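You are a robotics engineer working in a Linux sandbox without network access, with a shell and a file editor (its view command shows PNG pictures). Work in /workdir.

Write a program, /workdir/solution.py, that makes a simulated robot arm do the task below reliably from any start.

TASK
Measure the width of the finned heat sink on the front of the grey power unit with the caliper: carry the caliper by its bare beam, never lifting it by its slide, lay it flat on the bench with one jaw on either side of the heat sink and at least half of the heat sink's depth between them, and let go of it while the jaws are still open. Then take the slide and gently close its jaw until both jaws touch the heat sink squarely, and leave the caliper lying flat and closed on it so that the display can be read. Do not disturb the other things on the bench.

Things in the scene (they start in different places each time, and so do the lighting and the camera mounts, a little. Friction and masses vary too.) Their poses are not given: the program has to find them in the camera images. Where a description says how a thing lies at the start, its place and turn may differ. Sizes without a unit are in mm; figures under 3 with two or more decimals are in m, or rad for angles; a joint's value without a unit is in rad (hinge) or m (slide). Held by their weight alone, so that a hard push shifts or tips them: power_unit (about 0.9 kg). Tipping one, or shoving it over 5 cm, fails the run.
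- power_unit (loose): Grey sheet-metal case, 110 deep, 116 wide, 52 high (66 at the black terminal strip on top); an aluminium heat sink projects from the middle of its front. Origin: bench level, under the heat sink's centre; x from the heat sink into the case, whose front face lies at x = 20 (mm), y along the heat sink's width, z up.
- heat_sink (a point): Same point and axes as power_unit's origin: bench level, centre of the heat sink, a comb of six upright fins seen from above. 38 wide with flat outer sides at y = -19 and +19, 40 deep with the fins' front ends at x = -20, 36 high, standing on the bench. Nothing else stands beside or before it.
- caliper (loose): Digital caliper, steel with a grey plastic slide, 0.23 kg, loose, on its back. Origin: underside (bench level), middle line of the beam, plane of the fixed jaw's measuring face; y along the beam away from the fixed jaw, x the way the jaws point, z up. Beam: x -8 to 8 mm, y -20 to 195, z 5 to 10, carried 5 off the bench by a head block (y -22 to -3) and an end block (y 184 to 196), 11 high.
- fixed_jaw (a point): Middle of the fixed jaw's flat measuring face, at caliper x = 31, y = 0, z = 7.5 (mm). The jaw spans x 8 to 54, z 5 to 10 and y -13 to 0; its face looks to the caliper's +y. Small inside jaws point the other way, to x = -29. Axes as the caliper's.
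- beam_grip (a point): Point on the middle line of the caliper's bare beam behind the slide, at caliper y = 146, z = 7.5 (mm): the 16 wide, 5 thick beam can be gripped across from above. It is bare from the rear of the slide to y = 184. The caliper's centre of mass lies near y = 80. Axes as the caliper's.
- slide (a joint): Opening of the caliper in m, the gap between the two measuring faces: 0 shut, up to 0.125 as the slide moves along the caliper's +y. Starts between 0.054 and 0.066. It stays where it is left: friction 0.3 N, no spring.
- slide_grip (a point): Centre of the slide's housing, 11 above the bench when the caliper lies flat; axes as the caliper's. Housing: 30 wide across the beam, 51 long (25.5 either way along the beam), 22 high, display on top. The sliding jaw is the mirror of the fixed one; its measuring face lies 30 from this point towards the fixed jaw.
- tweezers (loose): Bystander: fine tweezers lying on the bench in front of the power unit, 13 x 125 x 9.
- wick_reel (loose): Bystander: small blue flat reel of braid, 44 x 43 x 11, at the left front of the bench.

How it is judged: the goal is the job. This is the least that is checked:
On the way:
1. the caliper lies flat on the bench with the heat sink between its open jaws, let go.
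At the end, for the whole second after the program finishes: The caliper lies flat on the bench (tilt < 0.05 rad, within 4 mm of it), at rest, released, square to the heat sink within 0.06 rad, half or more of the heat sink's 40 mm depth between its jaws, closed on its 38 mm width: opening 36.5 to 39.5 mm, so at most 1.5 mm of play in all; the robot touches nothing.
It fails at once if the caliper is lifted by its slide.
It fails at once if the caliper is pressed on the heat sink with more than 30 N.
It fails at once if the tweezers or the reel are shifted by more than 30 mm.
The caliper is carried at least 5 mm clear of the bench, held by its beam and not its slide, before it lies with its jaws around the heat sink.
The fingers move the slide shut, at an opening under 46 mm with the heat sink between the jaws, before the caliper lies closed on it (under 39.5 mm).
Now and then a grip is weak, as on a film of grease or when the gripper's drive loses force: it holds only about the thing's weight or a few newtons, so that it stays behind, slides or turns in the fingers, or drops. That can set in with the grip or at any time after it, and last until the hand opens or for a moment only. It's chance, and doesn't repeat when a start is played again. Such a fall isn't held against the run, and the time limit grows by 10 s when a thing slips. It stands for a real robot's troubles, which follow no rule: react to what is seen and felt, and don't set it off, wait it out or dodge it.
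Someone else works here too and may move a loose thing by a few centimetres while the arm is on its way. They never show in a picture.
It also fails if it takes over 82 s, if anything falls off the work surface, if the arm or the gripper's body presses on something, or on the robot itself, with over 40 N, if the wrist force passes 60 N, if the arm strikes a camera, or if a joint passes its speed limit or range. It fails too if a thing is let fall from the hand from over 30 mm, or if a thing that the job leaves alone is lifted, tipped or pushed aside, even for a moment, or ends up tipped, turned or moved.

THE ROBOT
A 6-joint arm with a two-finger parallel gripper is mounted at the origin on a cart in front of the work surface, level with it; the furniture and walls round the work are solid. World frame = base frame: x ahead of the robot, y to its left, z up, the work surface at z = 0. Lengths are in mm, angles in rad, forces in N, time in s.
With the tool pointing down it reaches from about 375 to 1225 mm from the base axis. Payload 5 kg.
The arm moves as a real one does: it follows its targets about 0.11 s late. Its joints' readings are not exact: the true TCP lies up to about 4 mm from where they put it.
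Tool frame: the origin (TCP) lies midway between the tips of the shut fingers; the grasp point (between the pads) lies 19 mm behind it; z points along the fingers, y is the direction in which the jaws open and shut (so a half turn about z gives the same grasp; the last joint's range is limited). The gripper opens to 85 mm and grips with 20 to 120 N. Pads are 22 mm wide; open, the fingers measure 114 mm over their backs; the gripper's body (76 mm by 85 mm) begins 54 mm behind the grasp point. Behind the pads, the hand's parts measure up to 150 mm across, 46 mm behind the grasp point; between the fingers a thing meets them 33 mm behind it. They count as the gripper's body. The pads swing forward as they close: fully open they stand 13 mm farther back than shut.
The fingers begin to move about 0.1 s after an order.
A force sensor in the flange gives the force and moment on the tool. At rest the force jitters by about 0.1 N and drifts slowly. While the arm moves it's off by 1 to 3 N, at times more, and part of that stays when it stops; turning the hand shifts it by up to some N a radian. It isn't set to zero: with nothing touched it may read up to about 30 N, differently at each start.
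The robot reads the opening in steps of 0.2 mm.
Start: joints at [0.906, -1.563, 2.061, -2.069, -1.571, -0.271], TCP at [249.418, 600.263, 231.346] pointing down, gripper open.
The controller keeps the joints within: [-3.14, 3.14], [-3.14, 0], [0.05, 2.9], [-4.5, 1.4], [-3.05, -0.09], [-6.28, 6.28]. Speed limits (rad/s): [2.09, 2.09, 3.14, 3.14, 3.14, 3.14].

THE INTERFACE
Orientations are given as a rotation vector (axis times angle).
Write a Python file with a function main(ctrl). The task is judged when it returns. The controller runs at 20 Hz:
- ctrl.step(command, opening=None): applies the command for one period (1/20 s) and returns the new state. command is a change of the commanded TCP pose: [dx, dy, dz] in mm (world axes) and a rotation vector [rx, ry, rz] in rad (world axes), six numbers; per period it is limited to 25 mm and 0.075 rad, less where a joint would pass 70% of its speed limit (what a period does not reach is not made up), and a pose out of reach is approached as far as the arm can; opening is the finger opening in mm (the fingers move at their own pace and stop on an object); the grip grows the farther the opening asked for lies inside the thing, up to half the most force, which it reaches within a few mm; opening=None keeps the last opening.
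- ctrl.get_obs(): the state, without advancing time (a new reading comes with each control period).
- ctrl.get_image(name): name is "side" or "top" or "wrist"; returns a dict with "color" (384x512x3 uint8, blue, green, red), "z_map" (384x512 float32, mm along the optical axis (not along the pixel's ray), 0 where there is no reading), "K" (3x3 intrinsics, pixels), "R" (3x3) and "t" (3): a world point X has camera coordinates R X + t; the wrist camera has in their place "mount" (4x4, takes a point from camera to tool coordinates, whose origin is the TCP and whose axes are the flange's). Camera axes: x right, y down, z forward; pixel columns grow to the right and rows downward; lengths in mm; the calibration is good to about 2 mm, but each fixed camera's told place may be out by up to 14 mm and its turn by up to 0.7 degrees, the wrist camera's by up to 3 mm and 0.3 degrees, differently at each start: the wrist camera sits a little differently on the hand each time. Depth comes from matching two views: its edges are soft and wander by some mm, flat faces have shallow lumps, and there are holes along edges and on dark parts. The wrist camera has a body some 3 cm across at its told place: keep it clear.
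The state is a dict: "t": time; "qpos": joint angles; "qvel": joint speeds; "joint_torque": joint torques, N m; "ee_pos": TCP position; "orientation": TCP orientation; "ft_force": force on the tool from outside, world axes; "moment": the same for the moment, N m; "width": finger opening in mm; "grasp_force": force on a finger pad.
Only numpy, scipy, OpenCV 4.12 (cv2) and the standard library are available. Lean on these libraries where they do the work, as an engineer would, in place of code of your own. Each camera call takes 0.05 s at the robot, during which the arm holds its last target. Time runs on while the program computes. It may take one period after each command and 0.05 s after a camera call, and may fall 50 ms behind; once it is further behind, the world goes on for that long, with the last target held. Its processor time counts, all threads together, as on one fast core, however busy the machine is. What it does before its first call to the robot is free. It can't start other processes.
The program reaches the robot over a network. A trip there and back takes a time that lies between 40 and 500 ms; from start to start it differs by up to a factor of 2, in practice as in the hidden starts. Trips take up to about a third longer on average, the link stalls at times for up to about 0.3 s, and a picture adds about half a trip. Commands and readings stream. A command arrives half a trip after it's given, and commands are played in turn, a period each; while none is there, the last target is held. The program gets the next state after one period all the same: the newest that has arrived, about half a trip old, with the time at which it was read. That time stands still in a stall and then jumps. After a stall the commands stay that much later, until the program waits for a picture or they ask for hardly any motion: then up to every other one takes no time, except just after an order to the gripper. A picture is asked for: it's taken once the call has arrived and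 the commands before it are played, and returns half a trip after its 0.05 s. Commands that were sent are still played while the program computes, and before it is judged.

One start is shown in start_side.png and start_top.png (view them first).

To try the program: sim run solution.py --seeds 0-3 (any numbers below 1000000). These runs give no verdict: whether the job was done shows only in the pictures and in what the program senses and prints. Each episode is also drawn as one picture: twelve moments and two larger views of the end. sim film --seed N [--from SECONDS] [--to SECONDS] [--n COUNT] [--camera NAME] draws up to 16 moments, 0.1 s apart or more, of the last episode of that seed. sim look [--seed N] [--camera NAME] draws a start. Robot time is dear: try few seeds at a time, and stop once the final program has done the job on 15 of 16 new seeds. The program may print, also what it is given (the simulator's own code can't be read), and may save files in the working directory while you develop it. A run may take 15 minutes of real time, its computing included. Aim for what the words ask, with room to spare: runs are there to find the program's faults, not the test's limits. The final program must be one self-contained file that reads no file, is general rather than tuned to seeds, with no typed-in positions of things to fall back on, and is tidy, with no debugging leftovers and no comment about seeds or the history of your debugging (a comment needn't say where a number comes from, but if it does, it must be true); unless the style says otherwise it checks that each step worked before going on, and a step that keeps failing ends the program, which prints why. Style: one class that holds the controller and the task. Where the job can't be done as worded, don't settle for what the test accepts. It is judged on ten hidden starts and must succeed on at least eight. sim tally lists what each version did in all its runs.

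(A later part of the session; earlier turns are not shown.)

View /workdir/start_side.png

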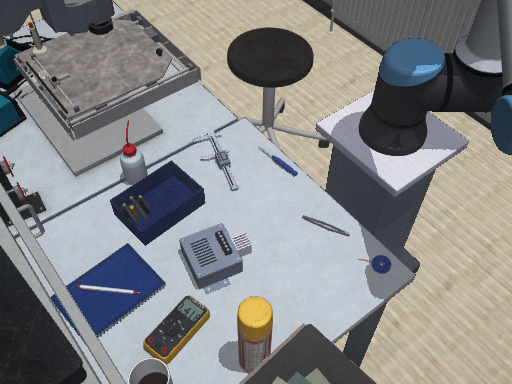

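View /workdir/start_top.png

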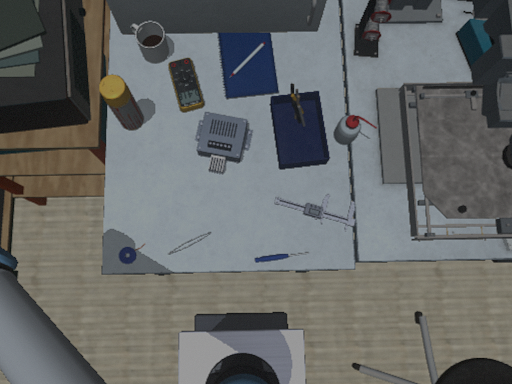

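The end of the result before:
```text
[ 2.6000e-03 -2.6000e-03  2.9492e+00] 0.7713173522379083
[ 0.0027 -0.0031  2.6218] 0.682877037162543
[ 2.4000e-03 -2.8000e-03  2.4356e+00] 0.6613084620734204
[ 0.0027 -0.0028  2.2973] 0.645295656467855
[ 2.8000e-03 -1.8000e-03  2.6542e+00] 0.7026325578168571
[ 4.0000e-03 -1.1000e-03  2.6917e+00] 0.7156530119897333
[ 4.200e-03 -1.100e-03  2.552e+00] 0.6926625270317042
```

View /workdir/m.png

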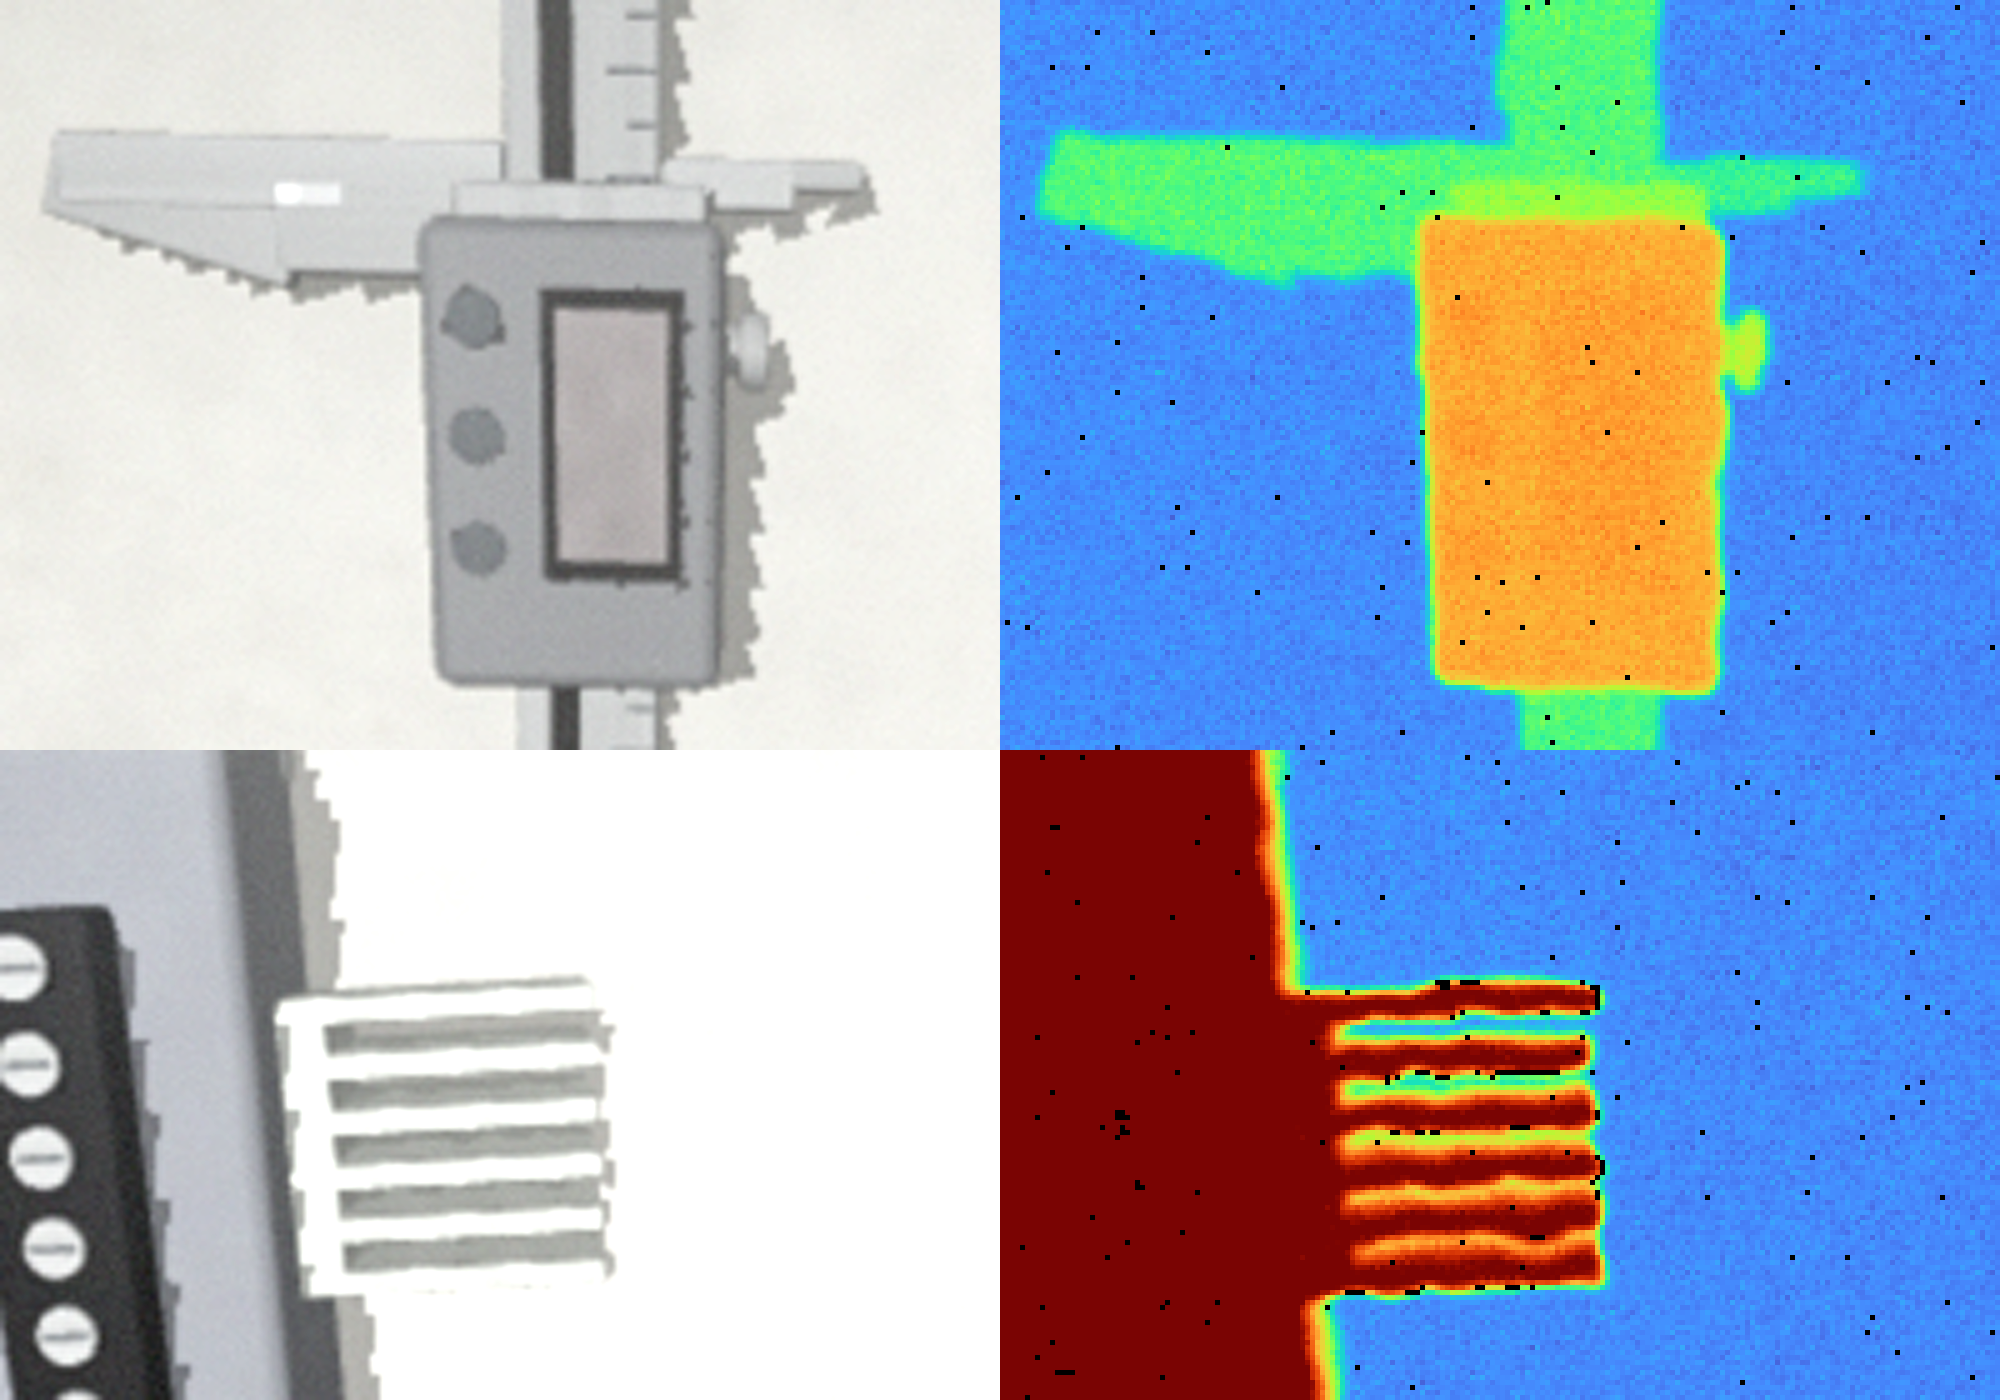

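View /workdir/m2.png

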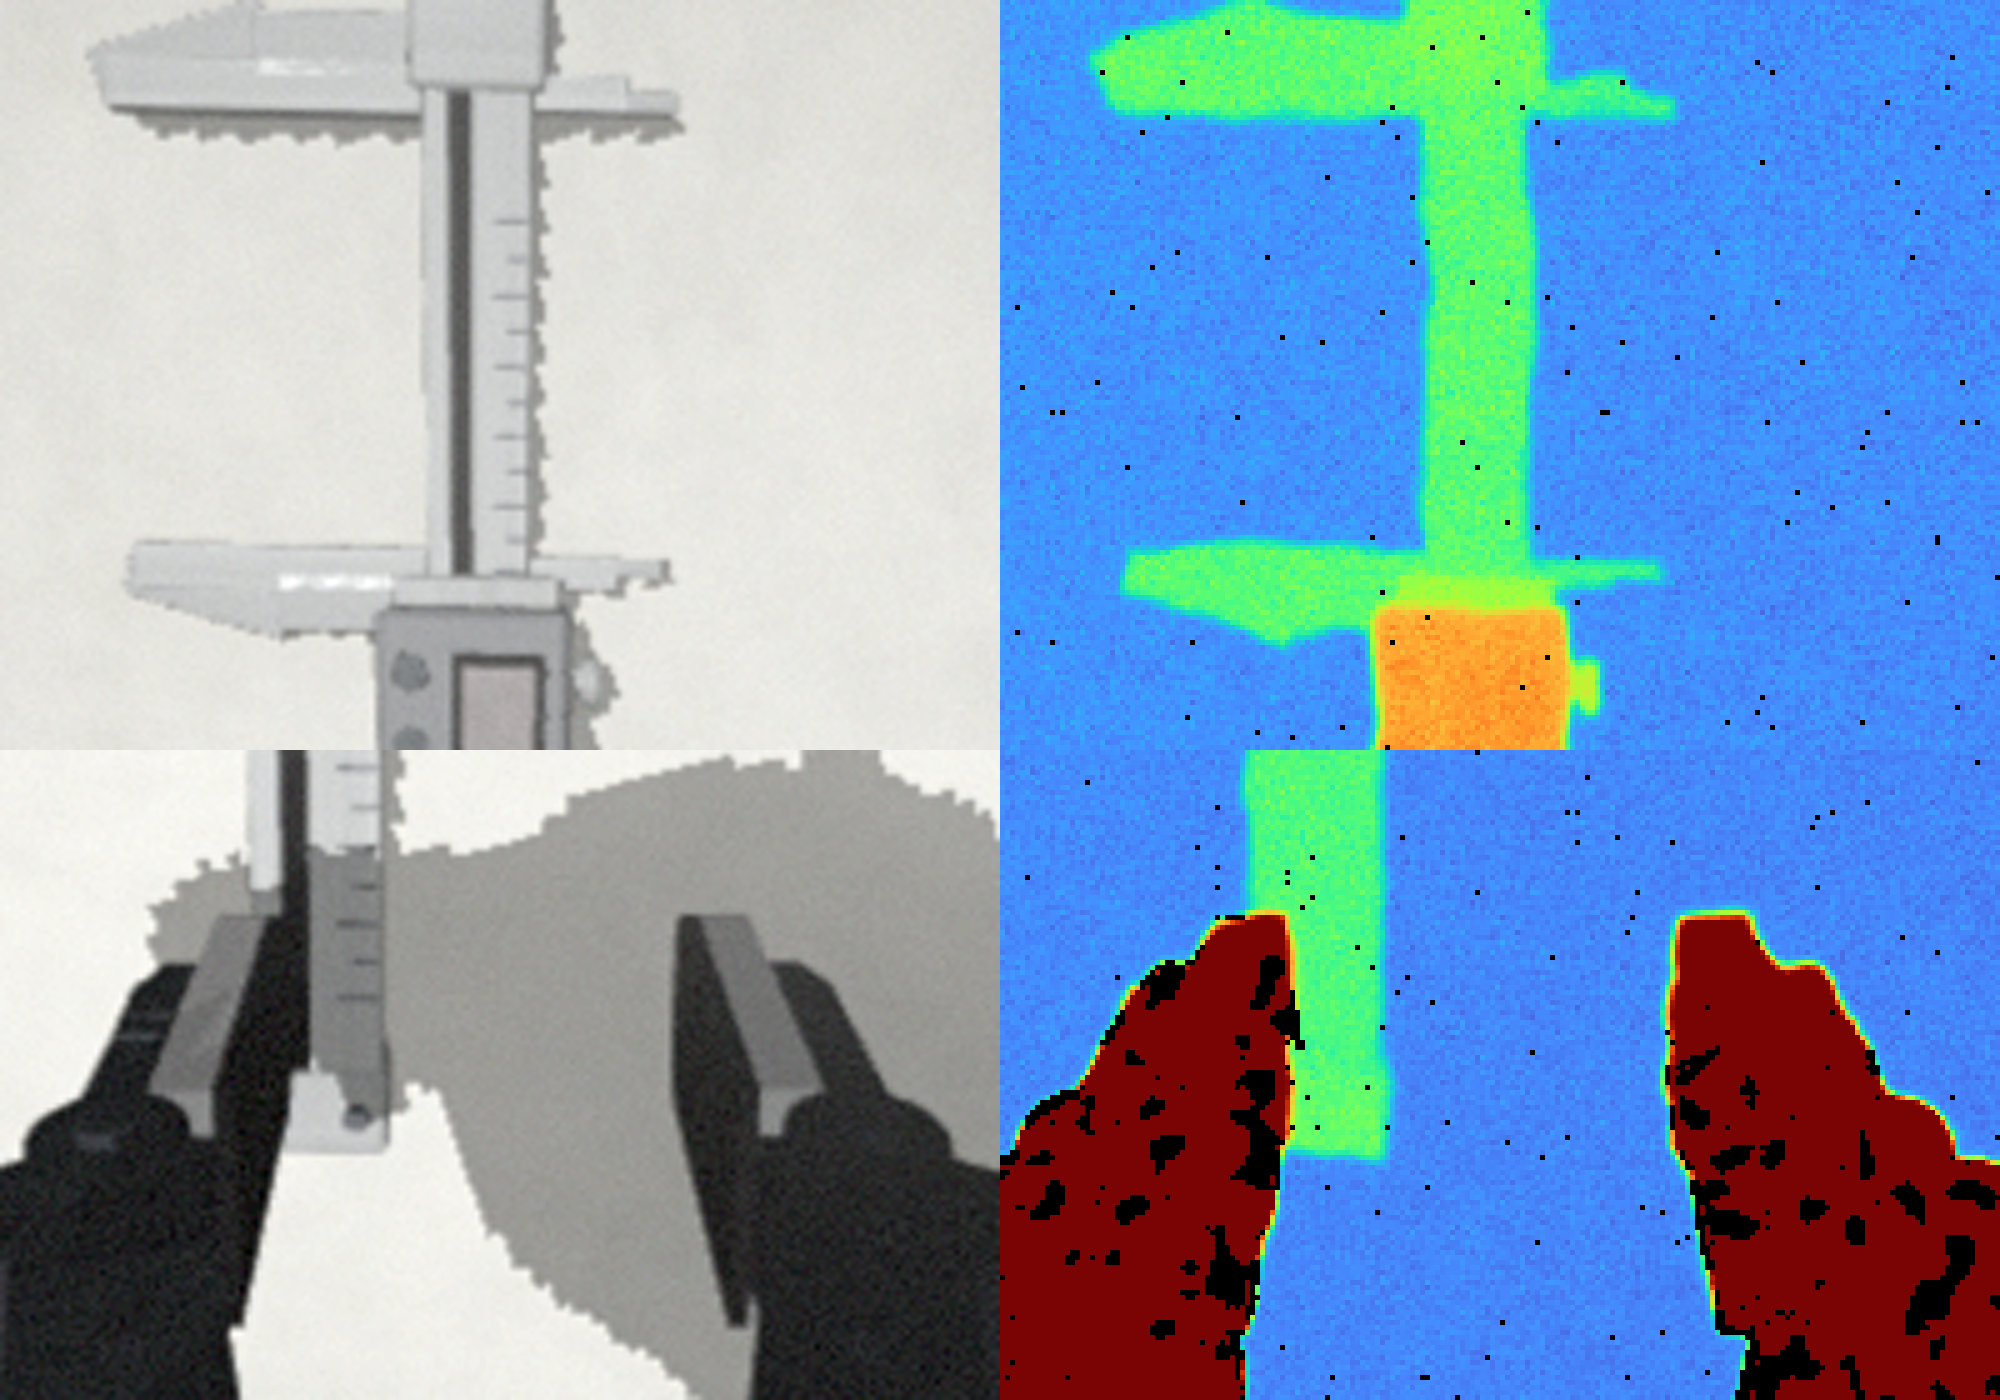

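```bash
cd /workdir; cat > v3.py <<'E'
import pickle,cv2,numpy as np
L,log=pickle.load(open('d/p1.pkl','rb'))
def tool(im):
    z=im['z_map'];K=im['K'];v,u=np.mgrid[:384,:512]
    P=np.dstack([(u-K[0,2])/K[0,0]*z,(v-K[1,2])/K[1,1]*z,z])
    M=im['mount'];return P@M[:3,:3].T+M[:3,3]
rows=[]
for i in (0,1,2,4,5):
    im=L[i];P=tool(im)[im['z_map']>0];P=P[(P[:,2]<20)&(P[:,2]>-70)&(P[:,0]>-20)&(P[:,0]<30)]
    a=np.full((540,900,3),255,'u1');b=np.full((540,300,3),255,'u1')
    col=cv2.applyColorMap(np.clip((P[:,0]+15)*7,0,255).astype('u1'),cv2.COLORMAP_TURBO)[:,0]
    for g in range(-70,80,10):
        cv2.line(a,((g+75)*6,0),((g+75)*6,540),(200,200,200) if g else (0,0,0));cv2.line(a,(0,(g+70)*6),(900,(g+70)*6),(200,200,200) if g else (0,0,0))
        cv2.line(b,((g+20)*6,0),((g+20)*6,540),(200,200,200) if g else (0,0,0));cv2.line(b,(0,(g+70)*6),(900,(g+70)*6),(200,200,200) if g else (0,0,0))
    for p,c in zip(P,col):
        cv2.circle(a,(int((p[1]+75)*6),int((p[2]+70)*6)),1,c.tolist(),-1)
        if p[2]>-45:cv2.circle(b,(int((p[0]+20)*6),int((p[2]+70)*6)),1,c.tolist(),-1)
    rows.append(np.hstack([a,b]))
cv2.imwrite('m.png',np.vstack([rows[0],rows[2],rows[3]]))
for o in log[55:125:2]:print(round(o['t'],2),round(o['width'],1),o['ee_pos'].round(1),o['ft_force'].round(1),o['moment'].round(3))
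E
python3 v3.py
```

View /workdir/m.png

```text
2.63 85.5 [385.1 159.8 223.3] [-3.9 -9.2 -4.6] [-0.     0.056 -0.135]
2.78 85.5 [395.8 124.7 222.7] [-4.1 -8.2 -3.6] [ 0.01   0.051 -0.116]
2.88 85.5 [402.5 102.8 222.3] [-5.  -8.1 -5. ] [ 0.007  0.041 -0.119]
2.96 85.5 [407.3  87.3 222. ] [-5.4 -9.  -5.2] [ 0.004  0.028 -0.089]
3.05 85.5 [412.7  69.5 221.7] [-4.2 -9.5 -6.3] [ 0.007  0.025 -0.077]
3.18 85.5 [419.9  46.1 221.2] [-4.3 -7.8 -5.7] [ 0.004  0.014 -0.075]
3.28 85.5 [424.6  30.6 220.9] [-3.5 -6.9 -5.9] [-0.001  0.011 -0.062]
3.38 85.5 [428.7  17.  220.7] [-4.2 -8.5 -5.5] [-0.002  0.008 -0.057]
3.43 85.5 [430.6  11.  220.6] [-3.2 -7.4 -4.7] [ 0.003 -0.    -0.047]
3.53 85.5 [433.8   0.5 220.4] [-5.2 -6.9 -6. ] [ 0.012 -0.014 -0.043]
3.6 85.5 [435.5  -5.4 220.3] [-3.5 -7.3 -6.5] [ 0.001 -0.009 -0.035]
3.78 85.5 [438.9 -16.3 220.1] [-3.5 -6.1 -5.4] [-0.002 -0.014 -0.036]
4.32 85.5 [440. -20. 220.] [-3.8 -6.2 -5.2] [ 0.044 -0.    -0.03 ]
4.42 85.5 [440. -20. 220.] [-3.8 -6.3 -5.2] [ 0.043 -0.002 -0.032]
4.51 85.5 [440. -20. 220.] [-3.9 -6.2 -5.4] [ 0.041 -0.002 -0.031]
4.61 85.5 [440.1 -20.1 219.1] [-3.6 -6.6 -4.6] [ 0.023 -0.016 -0.038]
4.72 85.5 [440.5 -21.  211.6] [-3.1 -6.8 -2.3] [ 0.065 -0.018 -0.026]
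4.78 85.5 [440.8 -22.4 198.3] [-3.4 -7.2 -3.5] [ 0.071 -0.006 -0.012]
4.91 85.5 [440.1 -24.8 167.4] [-3.8 -6.6 -3.9] [ 0.072  0.011 -0.007]
5.01 85.5 [440.6 -27.4 141.3] [-3.4 -6.4 -4.8] [ 0.022 -0.035  0.011]
5.53 85.5 [440. -30. 110.] [-2.9 -5.7 -4.5] [ 0.037 -0.021  0.002]
5.62 85.5 [440. -30. 110.] [-3.  -5.7 -4.7] [ 0.038 -0.02   0.004]
5.73 85.5 [440. -30. 110.] [-3.  -5.7 -4.7] [ 0.024 -0.019  0.009]
5.85 84.8 [440.2 -30.2 109.2] [-3.3 -5.7 -4.2] [ 0.056 -0.019  0.005]
5.95 72.2 [441.  -31.4 103.6] [-4.  -5.4 -4.4] [ 0.061 -0.017  0.001]
6.03 60.2 [441.6 -33.   95.2] [-3.  -6.4 -3.3] [0.054 0.006 0.017]
6.14 44.0 [443.1 -35.8  81.4] [-2.8 -5.3 -4.9] [ 0.039 -0.032  0.006]
6.25 40.0 [444.1 -38.3  68.3] [-3.1 -5.2 -5.2] [ 0.021 -0.012  0.006]
6.82 40.0 [445. -40.  60.] [-2.7 -5.7 -5. ] [ 0.029 -0.023  0.009]
6.9 40.0 [445. -40.  60.] [-2.7 -5.7 -5. ] [ 0.037 -0.02   0.009]
7.02 40.0 [445. -40.  60.] [-2.5 -5.7 -4.8] [ 0.035 -0.03   0.012]
7.11 40.0 [445.  -39.9  60. ] [-2.7 -5.6 -4.6] [ 0.01  -0.017  0.013]
7.19 40.0 [445.3 -38.8  59.3] [-3.3 -6.7 -4.7] [-0.076 -0.009  0.014]
7.32 40.0 [446.4 -30.4  54.1] [-3.5 -7.6 -4.4] [-0.06  -0.01   0.008]
7.4 40.0 [447.6 -21.3  48.3] [-3.  -6.7 -5.1] [ 0.032 -0.02   0.011]
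```

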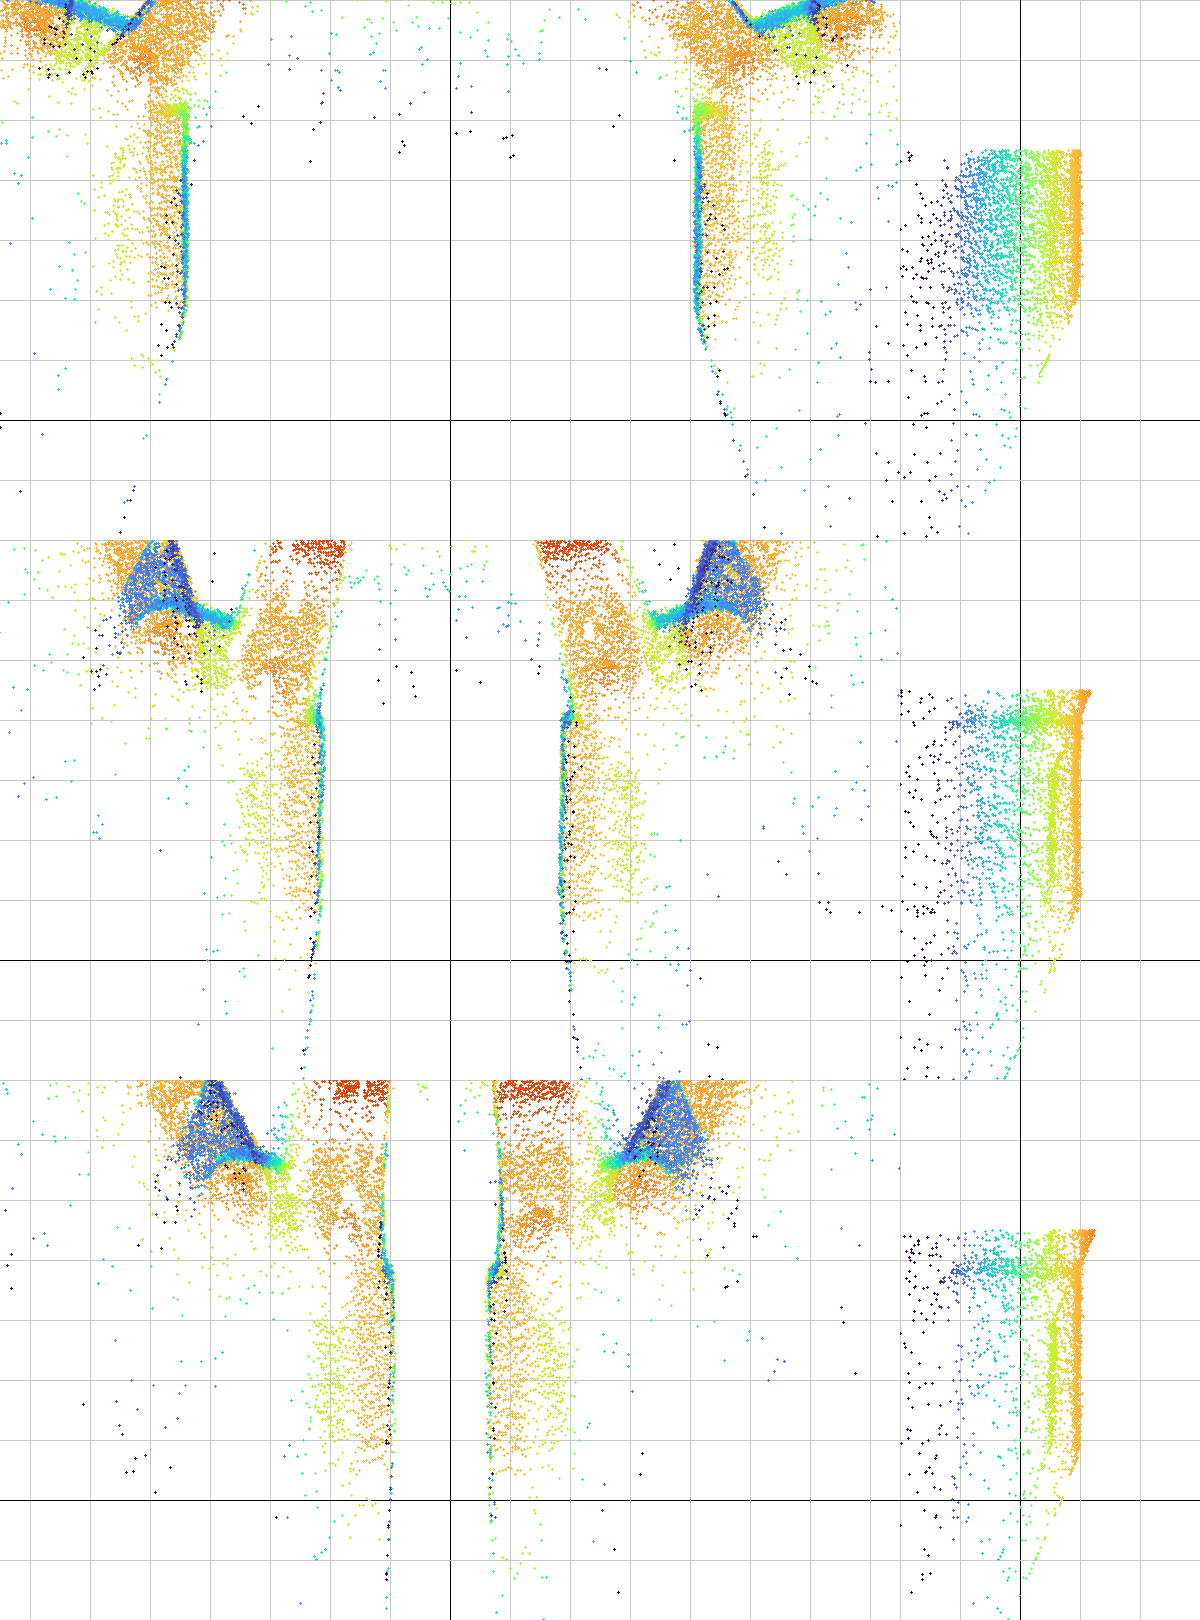

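```bash
cd /workdir; cat > v4.py <<'E'
import pickle,cv2,numpy as np
from scipy.spatial.transform import Rotation as Ro
from scipy.ndimage import map_coordinates as mc
L,log=pickle.load(open('d/p1.pkl','rb'))
exec(open('v1.py').read().split('r=[]')[0])
def tool(im):
    z=im['z_map'];K=im['K'];v,u=np.mgrid[:384,:512]
    P=np.dstack([(u-K[0,2])/K[0,0]*z,(v-K[1,2])/K[1,1]*z,z])
    M=im['mount'];return P@M[:3,:3].T+M[:3,3]
def pj(im,P):
    M=im['mount'];c=(P-M[:3,3])@M[:3,:3];u=c@im['K'].T;return u[...,:2]/u[...,2:]
for im in L:
    w=im['obs']['width'];P=tool(im)[im['z_map']>0];b=-13*(w/85)**2.2
    P=P[(P[:,2]>b-32)&(P[:,2]<b-10)]
    yy=[np.median(P[(abs(P[:,0])<6)&(abs(P[:,1]-s*w/2)<5),1]) for s in(-1,1)];yc=np.mean(yy)
    f=P[(abs(abs(P[:,1]-yc)-w/2-3.5)<1.5)&(abs(P[:,0]-11)<5)];x=np.median(f[:,0])
    g=im['color'].mean(2);zs=np.arange(b-8,b+8,.1);out=[]
    for s in(-1,1):
      for pts in([(x,yc+s*(w/2+k)) for k in(2.5,3.5,4.5)],[(x-11+k,yc+s*w/2) for k in np.arange(-8,9,2.)]):
        Q=np.array([[(a,c,z) for z in zs] for a,c in pts]);u=pj(im,Q);pr=mc(g,[u[...,1],u[...,0]],order=3).mean(0)
        out.append(zs[np.argmax(np.gradient(pr))])
    print(round(w,1),np.round([yy[1]-yy[0],yc,x],2),np.round(out,1))
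def ortho(im,c,yaw,z,xr,yr,k=6):
    X,Y=np.meshgrid(np.arange(*xr,1/k),np.arange(*yr,1/k),indexing='ij');cs,sn=np.cos(yaw),np.sin(yaw)
    W=np.dstack([c[0]+cs*X-sn*Y,c[1]+sn*X+cs*Y,X*0+z]);T=(W-im['obs']['ee_pos'])@Ro.from_rotvec(im['obs']['orientation']).as_matrix()
    u=pj(im,T).astype('f4');o=cv2.remap(im['color'],u[...,0],u[...,1],cv2.INTER_CUBIC)
    o=cv2.convertScaleAbs(o,alpha=1.2)
    for x in range(xr[0],xr[1],10):
        for y in range(yr[0],yr[1],10): cv2.circle(o,((y-yr[0])*k,(x-xr[0])*k),2,(0,0,255) if x and y else (255,0,0),-1)
    return o
P=cloud(L[1]);a=P[22,231];b=P[245,231];yaw=np.arctan2(*(b-a)[1::-1])-np.pi/2;print(a,b,yaw)
Q=cloud(L[6]);print(Q[118,270],Q[176,271],Q[122,208])
cv2.imwrite('m.png',np.vstack([ortho(L[i],a,yaw,12.5,(-40,70),(-30,210)) for i in(0,1,3)]))
P=cloud(L[5]);m=(abs(P[...,2]-38.6)<2)&(L[5]['z_map']>0);m[:,:222]=0;m[:100]=0;m[180:]=0;print(cv2.minAreaRect(P[m][:,:2].astype('f4')))
m=(abs(P[...,2]-54.6)<2)&(L[5]['z_map']>0);m[240:]=0;r=cv2.minAreaRect(P[m][:,:2].astype('f4'));print(r)
yaw=np.radians(r[2]);c=np.array(r[0])-75*np.array([np.cos(yaw),np.sin(yaw)])
cv2.imwrite('m2.png',np.hstack([ortho(L[5],c,yaw,z,(-110,140),(-80,130),4) for z in(54.6,10)]))
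E
python3 v4.py 2>/dev/null
```

View /workdir/m.png

View /workdir/m2.png

```text
85.5 [85.43 -1.43  9.4 ] [-18.1 -14.6 -17.3 -14.1]
85.5 [85.38 -1.44  9.41] [-18.1 -14.6 -17.5 -14.3]
40.0 [40.26 -1.47  9.37] [-5.8 -3.7 -5.9 -4.8]
40.0 [40.25 -1.44  9.4 ] [ 0.5 -7.2 -6.1 -4.8]
16.0 [15.87 -1.45  9.47] [-4.  -4.4 -4.7 -2.8]
0.0 [nan nan nan] [-8. -8. -8. -8.]
45.1 [44.86 -1.39  9.42] [-5.1 -3.8 -6.3 -2.8]
[ 423.81320476 -158.89660968   13.29342818] [474.81643442  10.65267511  13.63974016] -0.2922057477512441
[421.55016848 202.28954852  12.29236571] [412.70128783 244.4460528    8.31988108] [460.94044623 210.45644107  37.50091553]
((438.18292236328125, 223.121337890625), (33.999900817871094, 37.70588302612305), 12.805209159851074)
((512.7742309570312, 239.70770263671875), (109.49523162841797, 114.68622589111328), 12.876840591430664)
```

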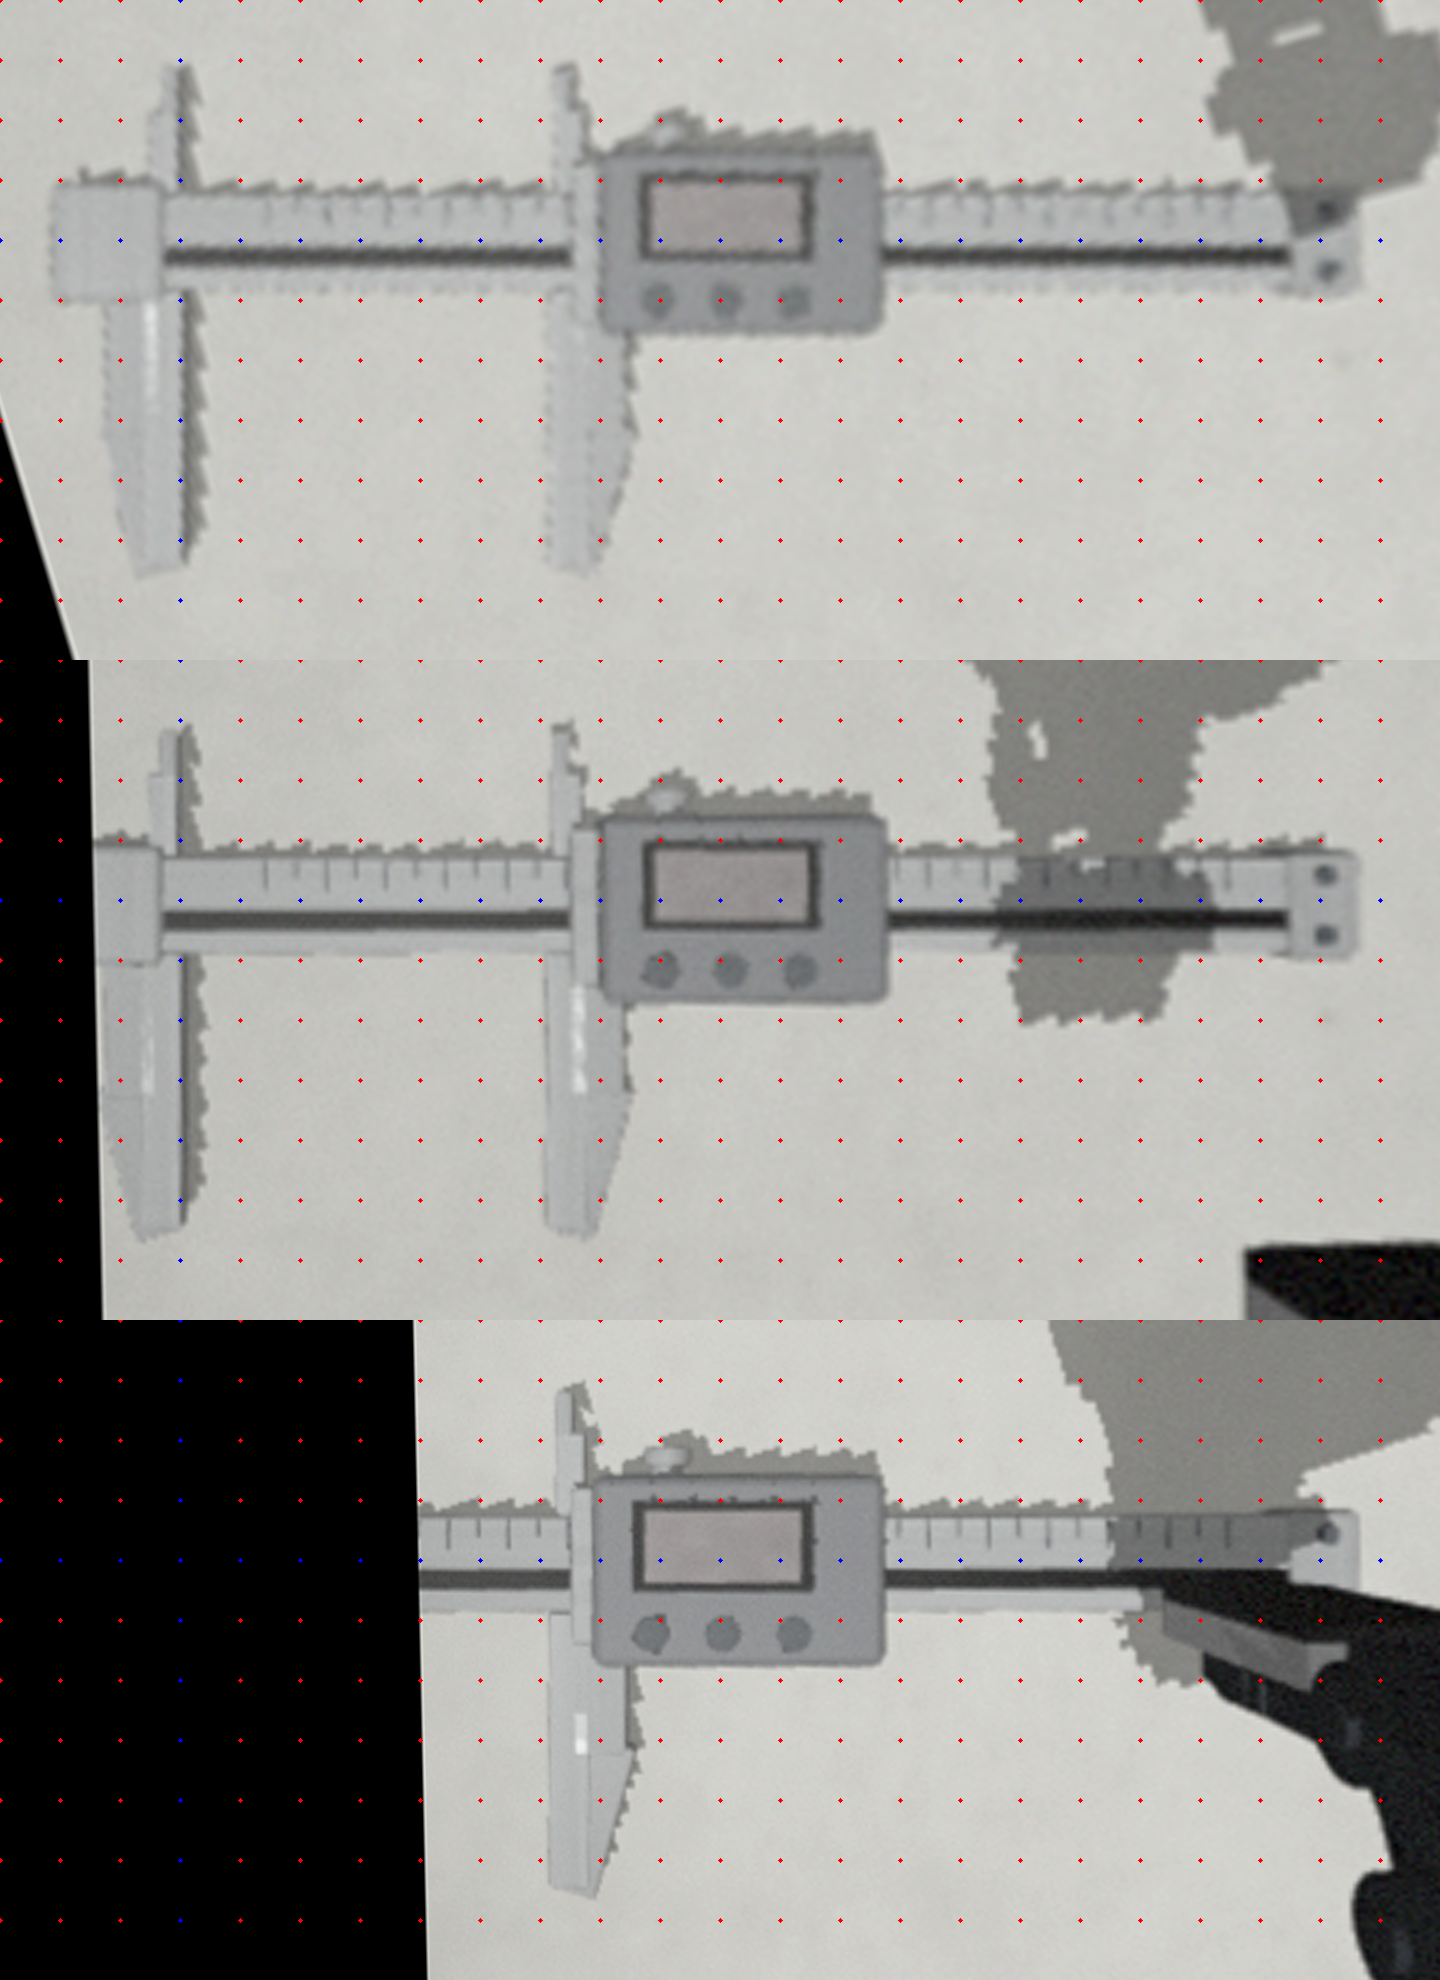

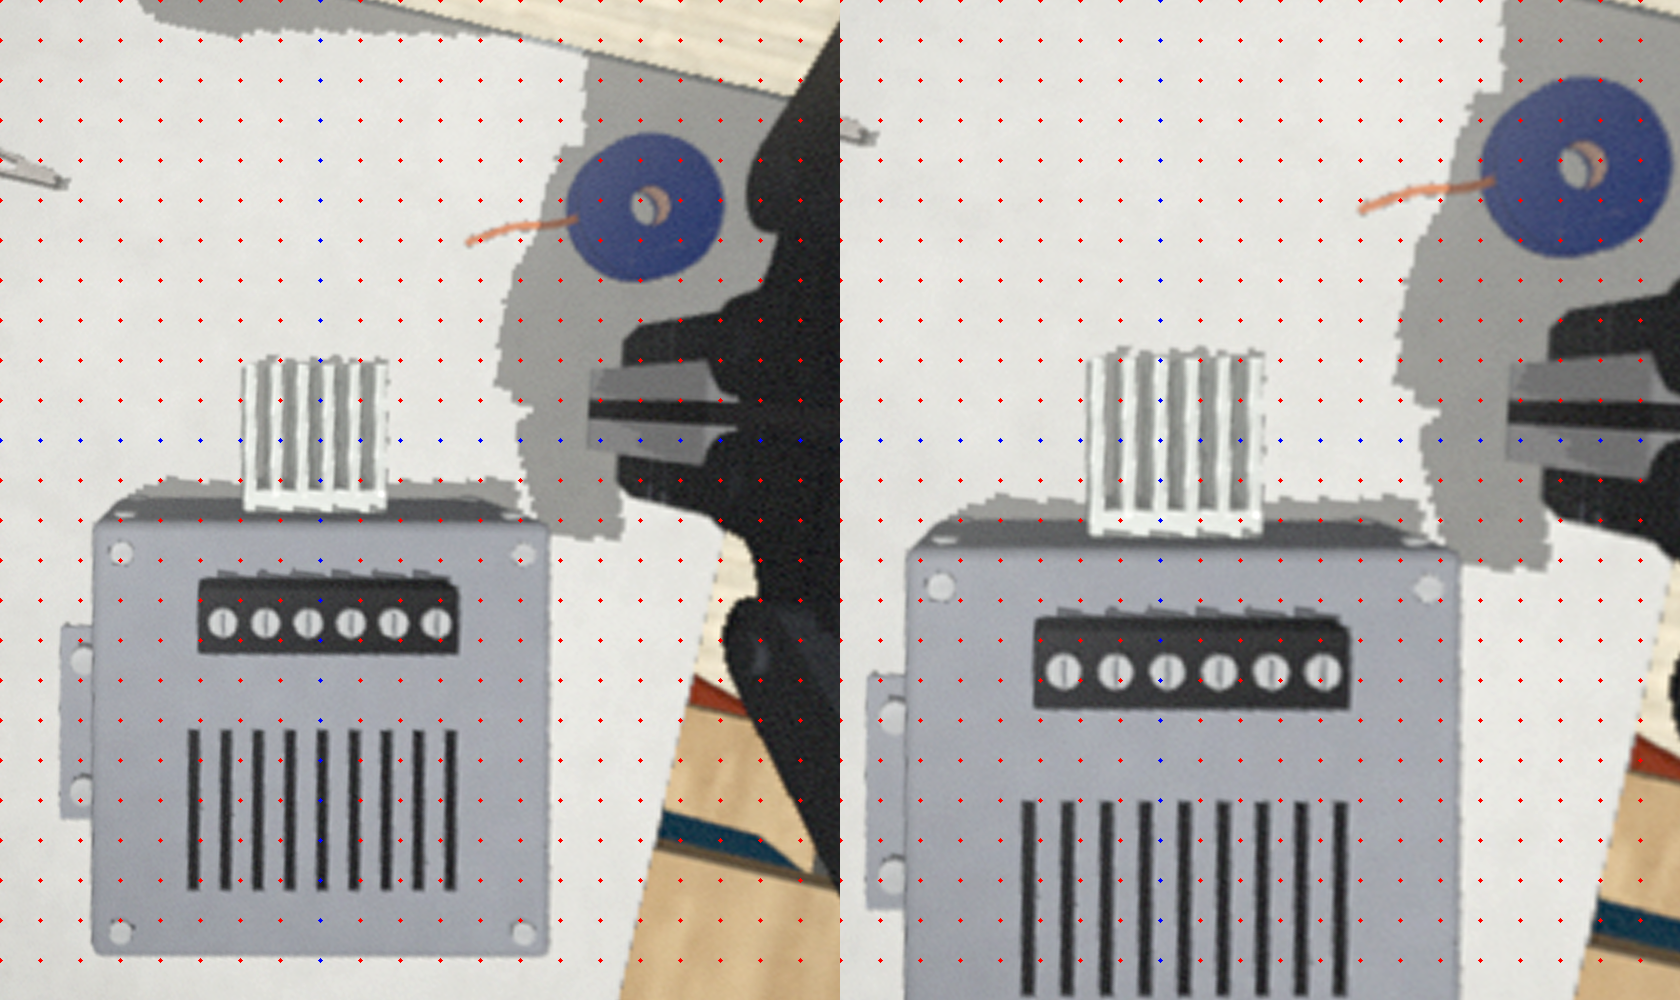

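```bash
cd /workdir; for s in $(seq 7 46); do sim look --seed $s --camera top; done > looks.txt; python3 -c "
import cv2,numpy as np
f=[l.split()[-1] for l in open('looks.txt') if 'picture' in l]
im=[cv2.imread(x)[60:280,95:375].copy() for x in f]
for i,m in enumerate(im):cv2.putText(m,str(i+7),(2,14),0,.5,(0,0,255),2)
im+=[im[0]*0]*2
cv2.imwrite('m.png',np.vstack([np.hstack(im[i*7:i*7+7]) for i in range(6)]))"
```

View /workdir/m.png

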